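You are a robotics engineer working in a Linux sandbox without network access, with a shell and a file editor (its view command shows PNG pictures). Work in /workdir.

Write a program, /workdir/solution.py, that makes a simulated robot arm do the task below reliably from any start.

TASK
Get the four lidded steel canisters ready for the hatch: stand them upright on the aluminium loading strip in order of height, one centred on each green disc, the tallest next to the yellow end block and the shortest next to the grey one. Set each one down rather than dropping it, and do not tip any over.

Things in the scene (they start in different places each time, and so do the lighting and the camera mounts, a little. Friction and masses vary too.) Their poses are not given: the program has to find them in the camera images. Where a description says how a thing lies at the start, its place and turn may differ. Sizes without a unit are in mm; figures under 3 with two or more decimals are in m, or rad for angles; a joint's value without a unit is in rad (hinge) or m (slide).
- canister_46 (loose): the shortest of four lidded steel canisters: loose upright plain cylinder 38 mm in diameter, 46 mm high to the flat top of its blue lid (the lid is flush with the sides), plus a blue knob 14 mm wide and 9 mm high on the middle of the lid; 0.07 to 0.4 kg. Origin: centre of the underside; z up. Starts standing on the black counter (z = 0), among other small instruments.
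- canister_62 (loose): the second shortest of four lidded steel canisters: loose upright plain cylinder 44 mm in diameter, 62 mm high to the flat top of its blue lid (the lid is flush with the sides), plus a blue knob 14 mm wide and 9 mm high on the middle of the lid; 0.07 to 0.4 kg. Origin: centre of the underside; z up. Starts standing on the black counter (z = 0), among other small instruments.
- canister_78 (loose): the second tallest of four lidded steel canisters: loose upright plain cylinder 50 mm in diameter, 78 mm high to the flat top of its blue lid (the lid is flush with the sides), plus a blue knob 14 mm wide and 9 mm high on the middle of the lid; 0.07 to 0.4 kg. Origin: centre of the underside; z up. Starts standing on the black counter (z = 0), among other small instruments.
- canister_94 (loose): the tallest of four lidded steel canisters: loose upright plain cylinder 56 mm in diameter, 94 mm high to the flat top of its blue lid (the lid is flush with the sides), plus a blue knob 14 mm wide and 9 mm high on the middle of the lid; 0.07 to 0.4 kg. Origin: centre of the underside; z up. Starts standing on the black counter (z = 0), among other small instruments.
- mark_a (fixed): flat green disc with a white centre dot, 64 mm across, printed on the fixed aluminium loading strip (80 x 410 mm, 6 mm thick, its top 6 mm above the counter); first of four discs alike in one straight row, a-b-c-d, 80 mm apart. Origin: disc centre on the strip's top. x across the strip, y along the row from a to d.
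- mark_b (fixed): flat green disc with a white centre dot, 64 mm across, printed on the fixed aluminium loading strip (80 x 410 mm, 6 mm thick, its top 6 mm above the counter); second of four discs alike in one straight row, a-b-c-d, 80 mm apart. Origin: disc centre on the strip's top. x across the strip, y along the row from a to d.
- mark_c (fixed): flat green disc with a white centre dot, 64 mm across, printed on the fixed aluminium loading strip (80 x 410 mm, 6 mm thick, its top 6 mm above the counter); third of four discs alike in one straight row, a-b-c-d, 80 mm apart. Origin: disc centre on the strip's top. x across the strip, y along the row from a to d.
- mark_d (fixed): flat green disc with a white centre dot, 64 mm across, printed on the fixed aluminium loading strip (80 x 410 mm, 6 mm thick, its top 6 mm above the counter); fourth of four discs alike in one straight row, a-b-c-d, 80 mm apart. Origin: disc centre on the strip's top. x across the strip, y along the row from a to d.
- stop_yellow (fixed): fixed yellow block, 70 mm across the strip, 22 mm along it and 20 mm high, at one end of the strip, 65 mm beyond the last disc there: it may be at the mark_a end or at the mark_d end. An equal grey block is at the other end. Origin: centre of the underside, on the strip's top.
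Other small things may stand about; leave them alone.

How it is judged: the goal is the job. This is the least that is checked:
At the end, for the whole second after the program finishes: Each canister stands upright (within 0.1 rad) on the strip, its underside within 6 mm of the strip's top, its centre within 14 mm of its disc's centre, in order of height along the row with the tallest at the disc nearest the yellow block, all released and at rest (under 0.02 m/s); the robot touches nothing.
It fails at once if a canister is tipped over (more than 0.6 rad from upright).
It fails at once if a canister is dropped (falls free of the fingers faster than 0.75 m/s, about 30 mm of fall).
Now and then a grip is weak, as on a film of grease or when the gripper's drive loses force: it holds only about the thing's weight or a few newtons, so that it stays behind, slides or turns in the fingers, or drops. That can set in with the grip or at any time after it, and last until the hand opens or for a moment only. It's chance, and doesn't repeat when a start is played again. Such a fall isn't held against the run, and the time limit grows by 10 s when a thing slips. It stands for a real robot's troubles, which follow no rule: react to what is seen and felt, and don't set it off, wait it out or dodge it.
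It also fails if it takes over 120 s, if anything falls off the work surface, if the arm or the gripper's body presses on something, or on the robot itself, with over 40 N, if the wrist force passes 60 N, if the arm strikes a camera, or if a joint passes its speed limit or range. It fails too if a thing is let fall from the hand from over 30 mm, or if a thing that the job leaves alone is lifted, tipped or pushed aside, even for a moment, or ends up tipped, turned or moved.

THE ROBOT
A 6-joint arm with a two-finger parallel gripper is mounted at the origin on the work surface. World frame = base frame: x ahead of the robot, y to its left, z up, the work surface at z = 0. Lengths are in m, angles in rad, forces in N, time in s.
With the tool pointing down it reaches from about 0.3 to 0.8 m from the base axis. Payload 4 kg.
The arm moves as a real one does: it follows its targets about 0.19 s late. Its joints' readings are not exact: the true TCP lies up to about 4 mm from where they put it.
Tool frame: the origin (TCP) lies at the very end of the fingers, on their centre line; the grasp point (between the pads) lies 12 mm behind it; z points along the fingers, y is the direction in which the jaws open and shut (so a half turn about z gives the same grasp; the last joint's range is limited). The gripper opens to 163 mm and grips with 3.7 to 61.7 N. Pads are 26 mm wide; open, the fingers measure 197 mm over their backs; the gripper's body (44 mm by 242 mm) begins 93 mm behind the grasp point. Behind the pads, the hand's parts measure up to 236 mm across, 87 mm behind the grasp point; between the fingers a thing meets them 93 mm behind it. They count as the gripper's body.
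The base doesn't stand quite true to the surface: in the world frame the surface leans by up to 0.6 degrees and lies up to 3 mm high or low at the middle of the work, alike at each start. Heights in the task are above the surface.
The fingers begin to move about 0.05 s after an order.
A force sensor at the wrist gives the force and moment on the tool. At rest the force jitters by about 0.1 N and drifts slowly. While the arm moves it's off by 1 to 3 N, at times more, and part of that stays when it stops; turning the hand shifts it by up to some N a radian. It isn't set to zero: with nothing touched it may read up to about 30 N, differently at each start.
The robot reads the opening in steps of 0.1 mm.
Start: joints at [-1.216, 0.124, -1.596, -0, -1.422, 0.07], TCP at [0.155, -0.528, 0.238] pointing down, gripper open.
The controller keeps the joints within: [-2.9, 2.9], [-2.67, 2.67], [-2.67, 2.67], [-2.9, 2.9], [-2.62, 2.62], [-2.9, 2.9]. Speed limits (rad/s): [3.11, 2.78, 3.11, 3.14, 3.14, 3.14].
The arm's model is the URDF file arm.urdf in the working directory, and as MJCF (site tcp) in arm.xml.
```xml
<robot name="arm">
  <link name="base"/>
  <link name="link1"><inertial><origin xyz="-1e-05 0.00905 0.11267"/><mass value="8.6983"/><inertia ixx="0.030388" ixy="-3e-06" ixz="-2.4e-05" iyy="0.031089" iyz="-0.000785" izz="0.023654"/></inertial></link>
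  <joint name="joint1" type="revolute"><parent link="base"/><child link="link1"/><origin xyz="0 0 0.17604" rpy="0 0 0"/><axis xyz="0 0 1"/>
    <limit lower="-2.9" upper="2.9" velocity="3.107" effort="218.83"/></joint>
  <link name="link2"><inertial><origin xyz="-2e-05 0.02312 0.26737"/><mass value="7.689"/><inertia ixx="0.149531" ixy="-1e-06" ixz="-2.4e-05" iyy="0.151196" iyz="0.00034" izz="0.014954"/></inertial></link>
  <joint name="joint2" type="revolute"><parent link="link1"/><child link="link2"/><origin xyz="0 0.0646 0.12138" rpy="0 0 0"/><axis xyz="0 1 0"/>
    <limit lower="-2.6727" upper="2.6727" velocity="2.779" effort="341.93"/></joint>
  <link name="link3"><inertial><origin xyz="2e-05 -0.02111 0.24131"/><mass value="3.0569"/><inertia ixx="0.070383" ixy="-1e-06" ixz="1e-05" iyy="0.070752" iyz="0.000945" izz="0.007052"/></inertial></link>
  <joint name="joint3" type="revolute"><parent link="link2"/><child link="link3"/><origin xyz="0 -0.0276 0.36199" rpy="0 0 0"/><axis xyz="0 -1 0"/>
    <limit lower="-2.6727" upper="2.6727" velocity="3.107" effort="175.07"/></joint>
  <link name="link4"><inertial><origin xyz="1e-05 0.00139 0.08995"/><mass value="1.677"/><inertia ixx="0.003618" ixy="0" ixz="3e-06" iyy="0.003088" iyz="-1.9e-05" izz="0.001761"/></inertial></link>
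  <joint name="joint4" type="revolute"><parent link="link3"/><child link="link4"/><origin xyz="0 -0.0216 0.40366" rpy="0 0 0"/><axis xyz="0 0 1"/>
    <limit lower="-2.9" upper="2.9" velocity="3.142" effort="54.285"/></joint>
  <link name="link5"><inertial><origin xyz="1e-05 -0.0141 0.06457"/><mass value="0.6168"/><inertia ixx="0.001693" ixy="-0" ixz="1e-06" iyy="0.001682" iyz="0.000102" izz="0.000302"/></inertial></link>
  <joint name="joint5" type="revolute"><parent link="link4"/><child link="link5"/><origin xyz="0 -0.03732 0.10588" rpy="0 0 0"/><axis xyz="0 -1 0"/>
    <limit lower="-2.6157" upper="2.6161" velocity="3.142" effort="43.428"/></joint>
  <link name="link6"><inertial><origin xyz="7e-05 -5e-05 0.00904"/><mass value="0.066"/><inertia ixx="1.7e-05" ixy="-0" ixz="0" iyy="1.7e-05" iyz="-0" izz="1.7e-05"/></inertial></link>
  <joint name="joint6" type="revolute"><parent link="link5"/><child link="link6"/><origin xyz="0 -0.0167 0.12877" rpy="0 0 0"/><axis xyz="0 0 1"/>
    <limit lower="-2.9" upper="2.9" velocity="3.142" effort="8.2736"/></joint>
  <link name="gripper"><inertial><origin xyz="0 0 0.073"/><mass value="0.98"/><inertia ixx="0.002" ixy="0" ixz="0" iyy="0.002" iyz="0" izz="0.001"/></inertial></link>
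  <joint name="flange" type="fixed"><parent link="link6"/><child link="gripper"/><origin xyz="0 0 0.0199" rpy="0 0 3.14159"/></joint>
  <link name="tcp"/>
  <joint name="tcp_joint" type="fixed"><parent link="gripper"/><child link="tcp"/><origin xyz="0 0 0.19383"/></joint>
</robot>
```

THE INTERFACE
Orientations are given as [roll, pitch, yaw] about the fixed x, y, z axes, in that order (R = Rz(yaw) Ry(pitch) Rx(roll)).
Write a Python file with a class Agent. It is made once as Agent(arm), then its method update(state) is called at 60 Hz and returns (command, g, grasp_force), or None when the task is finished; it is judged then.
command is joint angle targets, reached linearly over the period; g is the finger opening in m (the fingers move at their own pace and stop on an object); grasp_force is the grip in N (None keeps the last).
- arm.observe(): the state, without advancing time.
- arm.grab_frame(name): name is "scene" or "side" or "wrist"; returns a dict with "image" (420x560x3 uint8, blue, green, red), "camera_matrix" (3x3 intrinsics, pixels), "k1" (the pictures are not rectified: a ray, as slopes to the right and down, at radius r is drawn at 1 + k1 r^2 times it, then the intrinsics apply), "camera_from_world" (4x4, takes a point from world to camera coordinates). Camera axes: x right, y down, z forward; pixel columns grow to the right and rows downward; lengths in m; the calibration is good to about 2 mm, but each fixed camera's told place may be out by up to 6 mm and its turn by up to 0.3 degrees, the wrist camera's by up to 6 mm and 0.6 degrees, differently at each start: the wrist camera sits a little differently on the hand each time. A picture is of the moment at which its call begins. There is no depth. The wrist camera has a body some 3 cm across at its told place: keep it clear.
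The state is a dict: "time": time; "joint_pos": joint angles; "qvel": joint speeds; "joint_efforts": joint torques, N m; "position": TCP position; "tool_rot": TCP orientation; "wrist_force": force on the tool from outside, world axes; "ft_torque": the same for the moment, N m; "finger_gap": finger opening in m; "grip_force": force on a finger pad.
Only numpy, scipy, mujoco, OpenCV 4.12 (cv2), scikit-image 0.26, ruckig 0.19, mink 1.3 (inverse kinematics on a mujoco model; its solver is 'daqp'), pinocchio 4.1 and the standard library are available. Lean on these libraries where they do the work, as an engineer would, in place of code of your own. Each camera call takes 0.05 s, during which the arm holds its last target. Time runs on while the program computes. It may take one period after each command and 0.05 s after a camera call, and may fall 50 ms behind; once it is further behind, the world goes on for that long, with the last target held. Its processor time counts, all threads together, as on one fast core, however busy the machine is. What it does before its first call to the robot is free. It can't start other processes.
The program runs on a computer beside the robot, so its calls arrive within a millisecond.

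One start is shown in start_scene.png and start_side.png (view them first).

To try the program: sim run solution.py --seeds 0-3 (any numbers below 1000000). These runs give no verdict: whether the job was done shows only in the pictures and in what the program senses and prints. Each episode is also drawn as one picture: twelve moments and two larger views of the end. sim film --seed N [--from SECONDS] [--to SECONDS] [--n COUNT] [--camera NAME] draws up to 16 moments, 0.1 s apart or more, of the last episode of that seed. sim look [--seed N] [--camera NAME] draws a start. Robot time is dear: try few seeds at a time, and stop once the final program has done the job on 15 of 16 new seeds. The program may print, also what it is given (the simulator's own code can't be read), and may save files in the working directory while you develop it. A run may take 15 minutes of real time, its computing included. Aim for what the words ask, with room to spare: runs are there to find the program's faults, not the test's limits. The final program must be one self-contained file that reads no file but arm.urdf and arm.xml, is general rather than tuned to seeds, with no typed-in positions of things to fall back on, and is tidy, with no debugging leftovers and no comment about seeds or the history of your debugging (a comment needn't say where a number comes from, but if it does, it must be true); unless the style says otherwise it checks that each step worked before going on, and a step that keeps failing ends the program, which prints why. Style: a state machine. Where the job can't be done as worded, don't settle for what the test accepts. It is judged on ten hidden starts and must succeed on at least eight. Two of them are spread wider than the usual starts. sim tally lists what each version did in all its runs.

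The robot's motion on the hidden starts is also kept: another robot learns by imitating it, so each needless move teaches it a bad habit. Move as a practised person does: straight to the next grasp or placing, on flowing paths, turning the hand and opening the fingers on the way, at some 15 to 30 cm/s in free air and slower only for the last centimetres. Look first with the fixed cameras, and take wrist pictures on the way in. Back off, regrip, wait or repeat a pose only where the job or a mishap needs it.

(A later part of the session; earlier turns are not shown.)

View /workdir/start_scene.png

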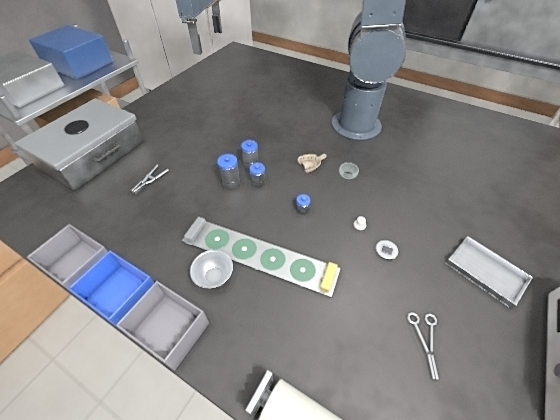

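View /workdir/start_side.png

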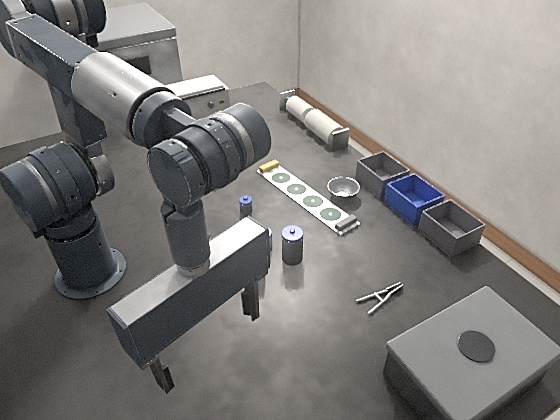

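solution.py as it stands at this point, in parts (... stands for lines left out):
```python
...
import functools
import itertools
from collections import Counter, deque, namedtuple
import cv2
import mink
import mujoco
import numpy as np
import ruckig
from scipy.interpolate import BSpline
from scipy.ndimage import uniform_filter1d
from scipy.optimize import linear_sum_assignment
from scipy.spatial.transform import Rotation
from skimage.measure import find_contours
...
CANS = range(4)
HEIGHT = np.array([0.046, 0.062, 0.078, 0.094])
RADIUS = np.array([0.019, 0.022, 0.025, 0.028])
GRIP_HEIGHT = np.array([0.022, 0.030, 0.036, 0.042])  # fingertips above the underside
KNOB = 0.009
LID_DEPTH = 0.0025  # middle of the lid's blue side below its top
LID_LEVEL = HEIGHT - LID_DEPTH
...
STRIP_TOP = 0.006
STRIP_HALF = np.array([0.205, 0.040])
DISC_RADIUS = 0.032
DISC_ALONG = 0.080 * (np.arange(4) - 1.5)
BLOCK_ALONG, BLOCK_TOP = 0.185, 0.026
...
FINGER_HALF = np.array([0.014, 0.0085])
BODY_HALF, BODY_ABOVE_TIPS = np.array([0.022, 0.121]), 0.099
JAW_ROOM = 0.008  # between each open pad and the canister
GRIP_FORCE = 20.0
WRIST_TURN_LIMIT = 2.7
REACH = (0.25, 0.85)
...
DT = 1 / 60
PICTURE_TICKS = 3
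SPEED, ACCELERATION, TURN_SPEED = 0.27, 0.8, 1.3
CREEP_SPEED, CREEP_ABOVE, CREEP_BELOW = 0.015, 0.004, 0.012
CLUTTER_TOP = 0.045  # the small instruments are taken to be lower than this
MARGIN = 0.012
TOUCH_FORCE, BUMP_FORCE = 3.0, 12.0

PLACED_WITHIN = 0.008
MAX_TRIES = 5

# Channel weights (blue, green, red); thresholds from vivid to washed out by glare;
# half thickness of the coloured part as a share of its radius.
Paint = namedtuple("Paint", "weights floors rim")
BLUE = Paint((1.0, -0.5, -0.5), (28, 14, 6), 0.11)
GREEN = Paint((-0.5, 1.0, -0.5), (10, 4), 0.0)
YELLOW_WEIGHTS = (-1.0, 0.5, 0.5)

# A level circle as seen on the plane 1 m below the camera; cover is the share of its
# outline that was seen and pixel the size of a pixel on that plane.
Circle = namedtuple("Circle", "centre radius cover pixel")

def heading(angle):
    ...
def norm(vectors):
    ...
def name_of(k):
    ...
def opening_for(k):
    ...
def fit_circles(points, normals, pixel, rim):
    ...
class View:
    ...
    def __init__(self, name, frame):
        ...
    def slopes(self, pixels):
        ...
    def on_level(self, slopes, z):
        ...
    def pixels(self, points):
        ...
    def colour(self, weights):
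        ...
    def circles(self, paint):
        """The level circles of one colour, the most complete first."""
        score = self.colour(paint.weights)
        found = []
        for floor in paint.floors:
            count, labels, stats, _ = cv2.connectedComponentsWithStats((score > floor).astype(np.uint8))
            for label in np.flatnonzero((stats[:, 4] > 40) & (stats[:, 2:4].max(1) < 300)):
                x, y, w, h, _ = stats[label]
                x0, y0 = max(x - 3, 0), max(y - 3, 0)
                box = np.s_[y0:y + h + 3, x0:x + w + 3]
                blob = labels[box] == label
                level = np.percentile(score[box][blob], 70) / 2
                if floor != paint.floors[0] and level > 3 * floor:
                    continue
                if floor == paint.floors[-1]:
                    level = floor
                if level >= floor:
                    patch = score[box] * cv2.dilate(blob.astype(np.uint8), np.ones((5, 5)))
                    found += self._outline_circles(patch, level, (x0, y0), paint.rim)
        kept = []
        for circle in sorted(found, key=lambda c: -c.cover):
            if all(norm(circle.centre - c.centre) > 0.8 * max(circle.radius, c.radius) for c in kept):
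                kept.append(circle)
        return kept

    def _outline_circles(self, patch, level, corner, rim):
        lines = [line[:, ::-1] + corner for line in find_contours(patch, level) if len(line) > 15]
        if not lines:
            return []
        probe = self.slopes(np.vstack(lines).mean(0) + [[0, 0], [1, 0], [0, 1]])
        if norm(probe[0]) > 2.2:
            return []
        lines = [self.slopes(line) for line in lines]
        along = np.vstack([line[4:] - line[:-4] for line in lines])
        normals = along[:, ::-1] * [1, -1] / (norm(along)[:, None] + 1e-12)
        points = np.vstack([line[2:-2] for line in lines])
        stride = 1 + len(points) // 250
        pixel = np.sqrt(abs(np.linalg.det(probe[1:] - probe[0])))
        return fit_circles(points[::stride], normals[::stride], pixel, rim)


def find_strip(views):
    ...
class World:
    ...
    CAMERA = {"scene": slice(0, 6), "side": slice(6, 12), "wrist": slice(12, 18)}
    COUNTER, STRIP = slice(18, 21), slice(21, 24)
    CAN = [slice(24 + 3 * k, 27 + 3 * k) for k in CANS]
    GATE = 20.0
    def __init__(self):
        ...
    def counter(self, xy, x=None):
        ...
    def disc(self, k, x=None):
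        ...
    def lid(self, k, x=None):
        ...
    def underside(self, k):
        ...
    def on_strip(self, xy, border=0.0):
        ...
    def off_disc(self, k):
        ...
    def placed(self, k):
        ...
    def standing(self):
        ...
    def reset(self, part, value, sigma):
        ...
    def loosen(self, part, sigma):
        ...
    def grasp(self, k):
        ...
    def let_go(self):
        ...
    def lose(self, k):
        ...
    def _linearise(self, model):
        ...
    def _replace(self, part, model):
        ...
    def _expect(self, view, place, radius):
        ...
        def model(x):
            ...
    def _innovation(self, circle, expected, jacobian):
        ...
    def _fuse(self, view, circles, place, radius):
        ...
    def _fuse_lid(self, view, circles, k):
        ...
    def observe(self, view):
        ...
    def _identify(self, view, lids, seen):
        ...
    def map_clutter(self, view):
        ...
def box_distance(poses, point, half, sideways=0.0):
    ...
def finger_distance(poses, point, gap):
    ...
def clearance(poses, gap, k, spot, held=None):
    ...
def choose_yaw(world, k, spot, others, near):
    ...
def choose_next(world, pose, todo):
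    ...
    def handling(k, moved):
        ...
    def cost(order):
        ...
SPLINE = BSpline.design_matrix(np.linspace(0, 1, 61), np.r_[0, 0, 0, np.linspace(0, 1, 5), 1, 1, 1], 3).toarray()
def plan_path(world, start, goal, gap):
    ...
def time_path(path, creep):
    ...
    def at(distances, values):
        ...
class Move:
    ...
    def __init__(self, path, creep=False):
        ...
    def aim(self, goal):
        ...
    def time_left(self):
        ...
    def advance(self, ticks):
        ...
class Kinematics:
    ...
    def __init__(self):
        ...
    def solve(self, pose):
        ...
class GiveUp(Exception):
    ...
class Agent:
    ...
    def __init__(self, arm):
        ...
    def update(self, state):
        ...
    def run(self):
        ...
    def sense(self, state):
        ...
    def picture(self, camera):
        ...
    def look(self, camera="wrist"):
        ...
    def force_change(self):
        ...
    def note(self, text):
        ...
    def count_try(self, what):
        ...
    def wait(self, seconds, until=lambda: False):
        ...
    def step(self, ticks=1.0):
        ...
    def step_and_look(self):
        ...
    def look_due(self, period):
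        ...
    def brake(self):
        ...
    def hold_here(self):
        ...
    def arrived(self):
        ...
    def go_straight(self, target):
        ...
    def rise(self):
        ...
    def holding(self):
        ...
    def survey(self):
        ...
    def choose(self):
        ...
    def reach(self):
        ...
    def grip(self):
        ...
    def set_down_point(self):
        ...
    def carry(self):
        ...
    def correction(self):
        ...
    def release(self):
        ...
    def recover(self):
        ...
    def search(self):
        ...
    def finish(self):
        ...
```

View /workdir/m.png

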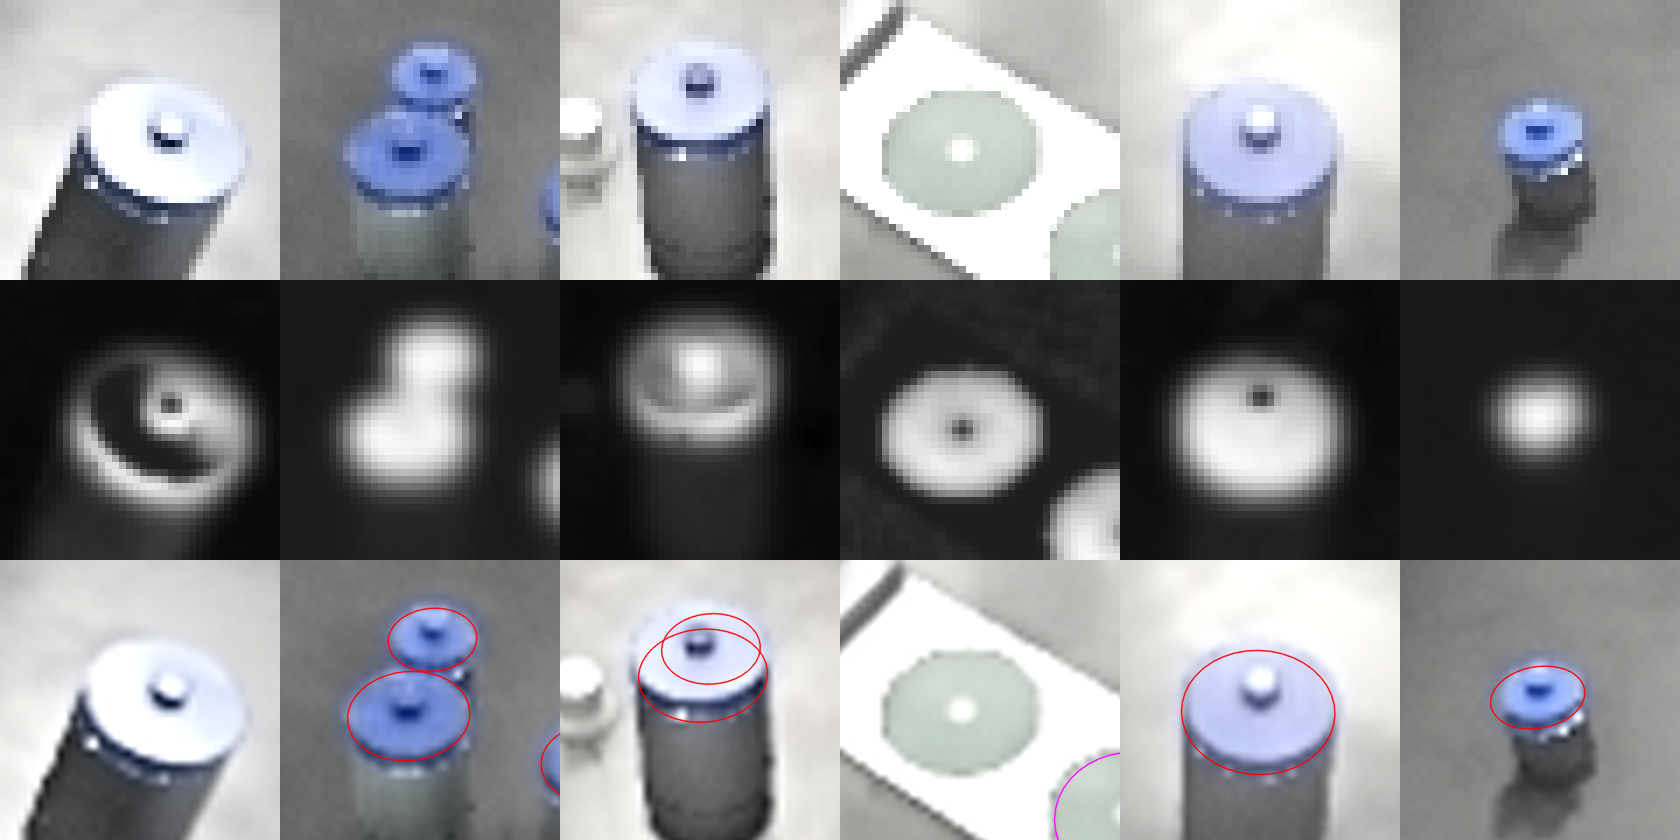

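```bash
cd /workdir; sed -i 's/along\[:, ::-1\] \* \[1, -1\]/along[:, ::-1] * [-1, 1]/' solution.py; python t3.py
```

View /workdir/m.png

```text
0 [0.5739 0.0717 1.4105] [{0, 1, 2, 3}, {2, 3}] [0.029 0.108 0.117 0.125] 3 2.1666666666666665
    [[3.8], [0.3], [-0.1], [-0.6]]
    [[], [], [-0.3], [-1.3]]
1 [ 0.6366 -0.0624  1.7025] [{0, 1, 2, 3}, {1, 3}] [0.039 0.132 0.141 0.148] 0 2.533333333333333
    [[4.0], [1.0], [-0.4], [-0.5]]
    [[], [-0.4], [], [-1.1]]
2 [ 0.6422 -0.0883  1.6614] [{0, 1, 2, 3}, {0, 2, 3}] [0.043 0.137 0.147 0.154] 2 2.45
    [[3.0], [1.2], [1.7], [0.2]]
    [[1.0], [], [-0.7], [3.1]]
3 [ 0.6543 -0.0459 -1.4785] [{0, 1, 2, 3}, {2}] [0.045 0.129 0.137 0.144] 2 2.1333333333333333
    [[2.2], [2.6], [2.1], [-0.6]]
    [[], [], [-3.0], []]
4 [ 0.6646  0.0132 -1.6204] [{0, 1, 2, 3}, {2, 3}] [0.043 0.133 0.141 0.149] 2 2.6166666666666667
    [[1.1], [1.7], [0.5], [1.1]]
    [[], [], [4.2], [-3.8]]
5 [ 0.5935  0.1765 -1.7073] [{0, 1, 2, 3}, {1}] [0.025 0.106 0.115 0.123] 1 1.95
    [[1.3], [4.0], [0.3], [-0.4]]
    [[], [-0.2], [], []]
6 [0.6698 0.0567 1.5862] [{0, 1, 2, 3}, {1, 2, 3}] [0.051 0.158 0.167 0.174] 3 1.8333333333333333
    [[0.7], [1.2], [0.1], [-0.1]]
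    [[], [-7.7], [0.5], [-1.1]]
7 [0.637  0.0386 1.5925] [{0, 1, 2, 3}, {0, 1, 2}] [0.033 0.113 0.123 0.131] 0 2.7666666666666666
    [[2.8], [1.6], [1.0], [1.0]]
    [[1.2], [2.4], [-2.4], []]
```

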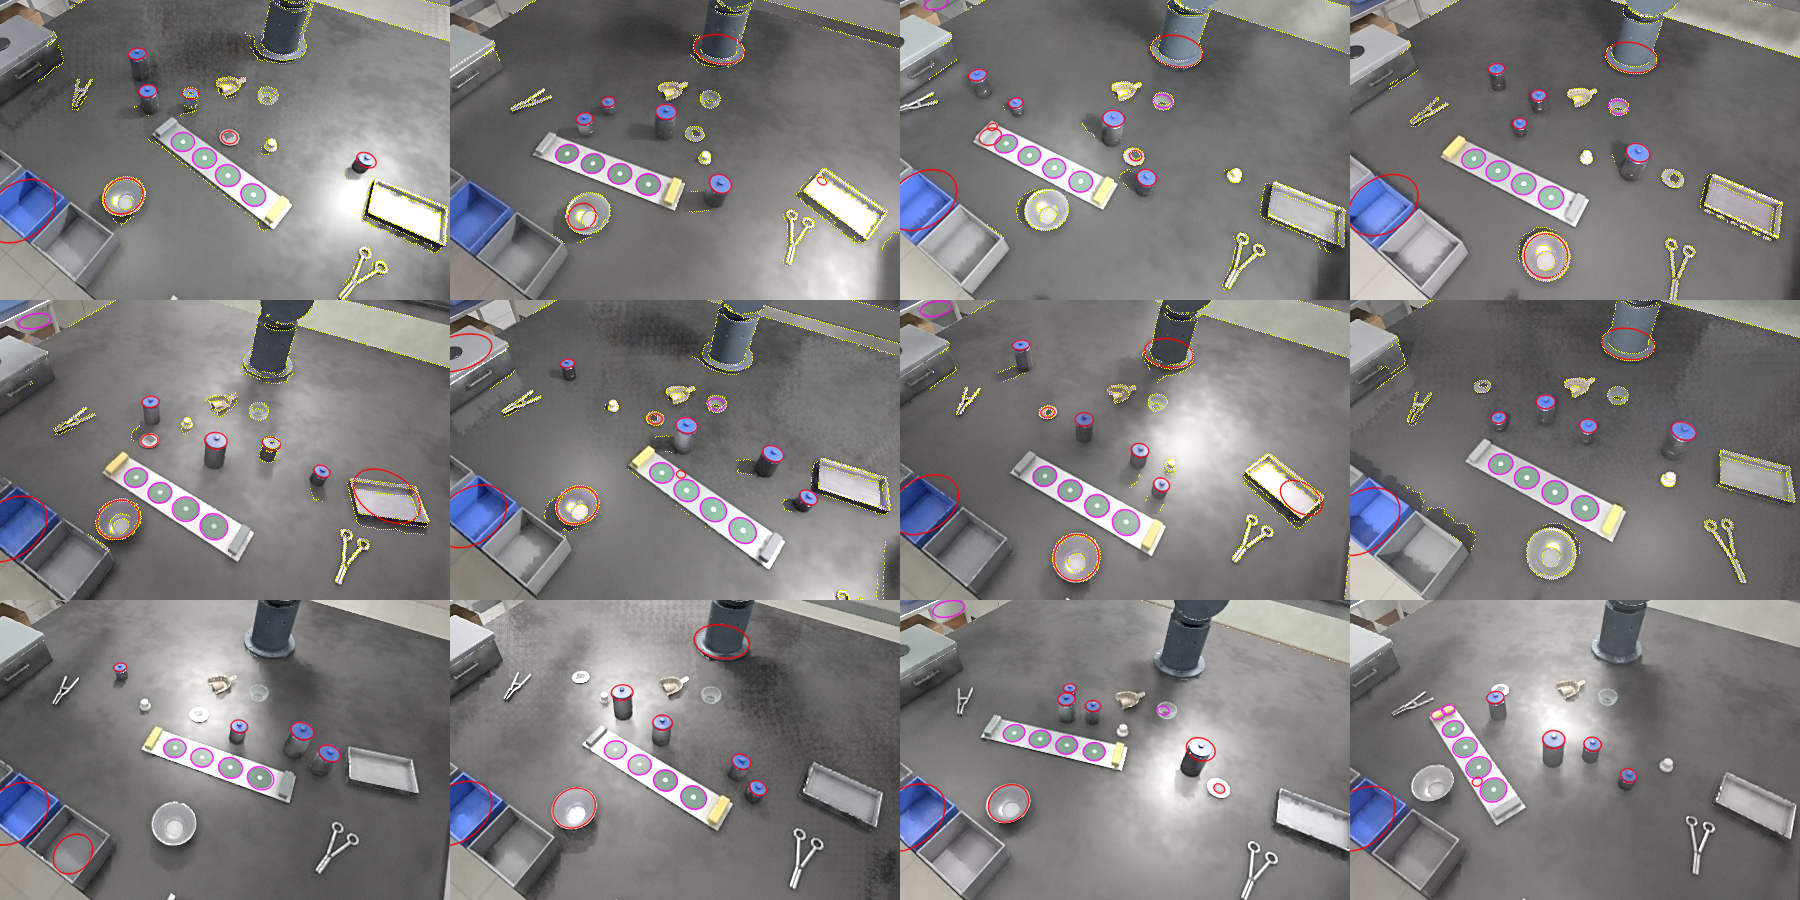

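```bash
cd /workdir; python - <<'E'
s=open('solution.py').read()
s=s.replace('''                level = np.percentile(score[box][blob], 70) / 2
                if floor != paint.floors[0] and level > 3 * floor:
                    continue
                if floor == paint.floors[-1]:
                    level = floor
''','''                peak = np.percentile(score[box][blob], 90)
                if peak < paint.least or (floor != paint.floors[0] and peak > 7 * floor):
                    continue
                level = max(peak / 3, floor) if floor == paint.floors[-1] else peak / 2
''')
s=s.replace('''# Channel weights (blue, green, red); thresholds from vivid to washed out by glare;
# half thickness of the coloured part as a share of its radius.
Paint = namedtuple("Paint", "weights floors rim")
BLUE = Paint((1.0, -0.5, -0.5), (28, 14, 6), 0.11)
GREEN = Paint((-0.5, 1.0, -0.5), (10, 4), 0.0)''','''# Channel weights (blue, green, red); thresholds from vivid to washed out by glare; the least
# colour at a blob's strongest; half thickness of the coloured part as a share of its radius.
Paint = namedtuple("Paint", "weights floors least rim")
BLUE = Paint((1.0, -0.5, -0.5), (28, 14, 7), 26, 0.11)
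GREEN = Paint((-0.5, 1.0, -0.5), (10, 4), 7, 0.0)''')
open('solution.py','w').write(s)
E
python t3.py
```

View /workdir/m.png

```text
0 [0.5739 0.0718 1.411 ] [{0, 1, 2, 3}, {2, 3}] [0.023 0.068 0.077 0.084] 3 2.1666666666666665
    [[4.4], [-1.3], [-1.4], [-2.5]]
    [[], [], [-1.4], [-1.7]]
1 [ 0.6366 -0.0624  1.7024] [{0, 1, 2, 3}, {1, 3}] [0.03  0.072 0.081 0.088] 0 2.533333333333333
    [[-0.3], [-0.4], [-1.1], [-1.2]]
    [[], [-1.5], [], [-2.7]]
2 [ 0.6421 -0.0883  1.6613] [{0, 1, 2, 3}, {0, 2, 3}] [0.032 0.079 0.088 0.095] 2 2.466666666666667
    [[0.6], [0.4], [-0.2], [-0.7]]
    [[0.1], [], [-1.2], [-1.5]]
3 [ 0.6543 -0.0459 -1.4785] [{0, 1, 2, 3}, {0, 2}] [0.028 0.067 0.075 0.082] 2 2.1333333333333333
    [[0.1], [-0.2], [-0.2], [-1.1]]
    [[6.7], [], [-4.6], []]
4 [ 0.6646  0.0132 -1.6209] [{0, 1, 2, 3}, {3}] [0.033 0.088 0.096 0.103] 2 2.6
    [[0.2], [5.7], [-1.0], [-0.7]]
    [[], [], [], [-6.1]]
5 [ 0.5935  0.1765 -1.7074] [{0, 1, 2, 3}, {1}] [0.017 0.061 0.07  0.077] 1 1.95
    [[0.2], [0.8], [-0.5], [-1.1]]
    [[], [-1.0], [], []]
6 [0.6698 0.0567 1.5858] [{0, 1, 2, 3}, {2, 3}] [0.036 0.093 0.103 0.11 ] 3 1.8333333333333333
    [[-0.3], [-1.1], [-0.9], [-3.1]]
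    [[], [], [-0.6], [-1.8]]
7 [0.637  0.0386 1.5925] [{0, 1, 2, 3}, {0, 1, 2}] [0.032 0.075 0.082 0.088] 0 2.7666666666666666
    [[1.0], [0.4], [0.0], [0.5]]
    [[-0.4], [-0.1], [-4.6], []]
```

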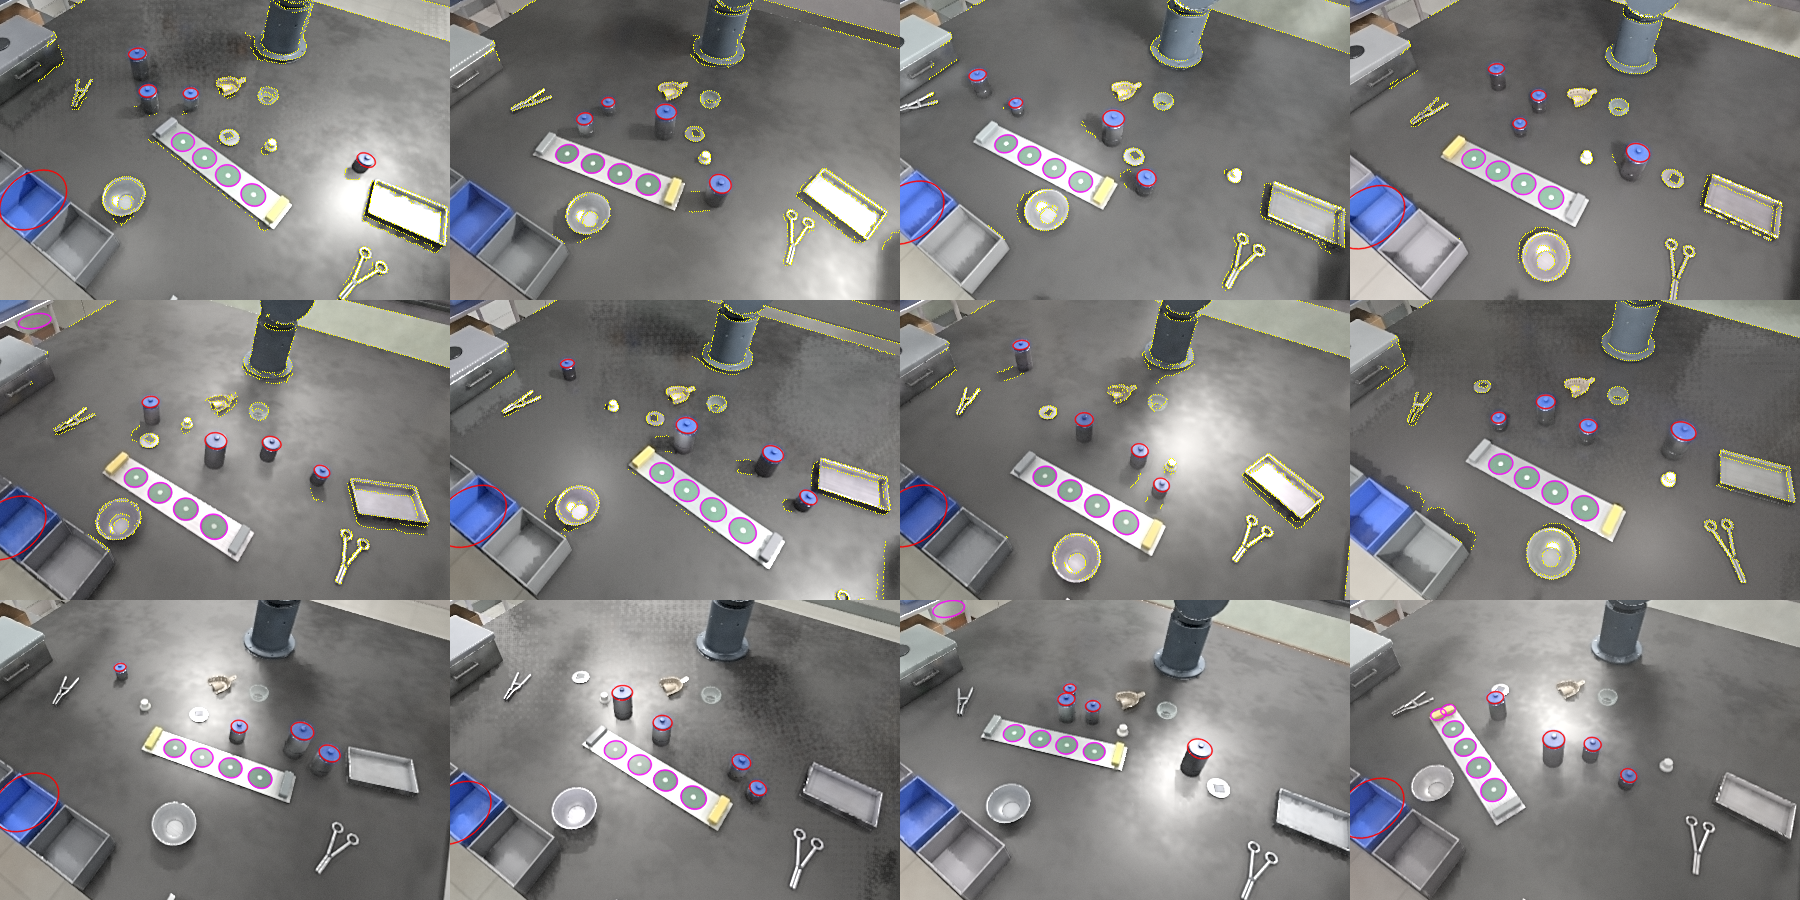

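```bash
cd /workdir; python - <<'E'
s=open('solution.py').read()
s=s.replace('''                level = max(peak / 3, floor) if floor == paint.floors[-1] else peak / 2
                if level >= floor:
                    patch = score[box] * cv2.dilate(blob.astype(np.uint8), np.ones((5, 5)))
                    found += self._outline_circles(patch, level, (x0, y0), paint.rim)
''','''                faint = floor == paint.floors[-1]
                level = max(peak / 3, floor) if faint else peak / 2
                if level >= floor:
                    patch = score[box] * cv2.dilate(blob.astype(np.uint8), np.ones((5, 5)))
                    found += [c._replace(cover=min(c.cover, 0.6)) if faint else c
                              for c in self._outline_circles(patch, level, (x0, y0), paint.rim)]
''').replace("26, 0.11)","26, 0.09)").replace("count, labels, stats","_, labels, stats")
open('solution.py','w').write(s)
E
python t3.py | grep -v '{' | sed -n '1~2p' 
cat > wrap.txt <<'E'


_Base = Agent
class Agent(_Base):
    def __init__(self, arm):
        super().__init__(arm); self.log=[]; self.frames=[]; self.events=[]
        grab=arm.grab_frame; outer=self
        class A:
            observe=staticmethod(arm.observe)
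            @staticmethod
            def grab_frame(n):
                f=grab(n); outer.frames.append((n,outer.state,f,outer.world.x.copy(),outer.world.held,set(outer.world.known))); return f
        self.arm=A
    def note(self,t):
        super().note(t); self.events.append((self.state['time'],t))
    def update(self, st):
        import pickle,os,traceback
        try: c=super().update(st)
        except Exception:
            print(traceback.format_exc()); c=None
        g=self.machine.gi_yieldfrom
        self.log.append((st,self.pose.copy(),self.gap,g.__name__ if g else '',self.can))
        if c is None or len(self.log)%600==0:
            if not hasattr(self,'fn'): self.fn='/workdir/runs/r%03d.pkl'%len(os.listdir('/workdir/runs'))
            if c is None: print(self.fn, np.round(self.world.x[12:21]*1000,1))
        if c is None: pickle.dump((self.log,self.frames,self.events),open(self.fn,'wb'))
        return c
E
mkdir -p runs; cat > go.sh <<'E'
cat solution.py wrap.txt > dev.py
for s in "$@"; do sim run dev.py --seeds $s; done
E
bash go.sh 1
```

```text
    [[5.2], [-0.8], [-0.8], [-1.6]]
    [[0.1], [0.1], [-0.7], [-0.5]]
    [[1.1], [0.7], [0.6], [-0.1]]
    [[0.5], [0.4], [0.7], [-0.5]]
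    [[0.7], [4.2], [-0.3], [-0.1]]
    [[0.6], [1.7], [0.1], [-0.5]]
    [[0.0], [-0.7], [-0.3], [-2.1]]
    [[1.4], [0.9], [0.6], [1.3]]
seed 1: ran (10.92 s)
  peaks (forces smoothed over 0.04 s; joint_speed as a share of its limit): {'wrist_N': 16.04, 'joint_speed': 0.2}
  printed:
      6.5 s  canister_94 stands 0.3 mm from its disc's centre
      8.4 s  the wrist camera has not seen canister_46
      8.6 s  the wrist camera has not seen canister_46
      8.9 s  the wrist camera has not seen canister_46
      9.1 s  the wrist camera has not seen canister_46
      9.4 s  the wrist camera has not seen canister_46
    Giving up: could not move canister_46 in 5 tries
    /workdir/runs/r000.pkl [ 2.9 -2.3 -2.4 -0.3  3.5  1.4 -2.3 11.2  0.8]
seed 1 drawn, picture: /workdir/pics/film_10_1.png
1 run
```

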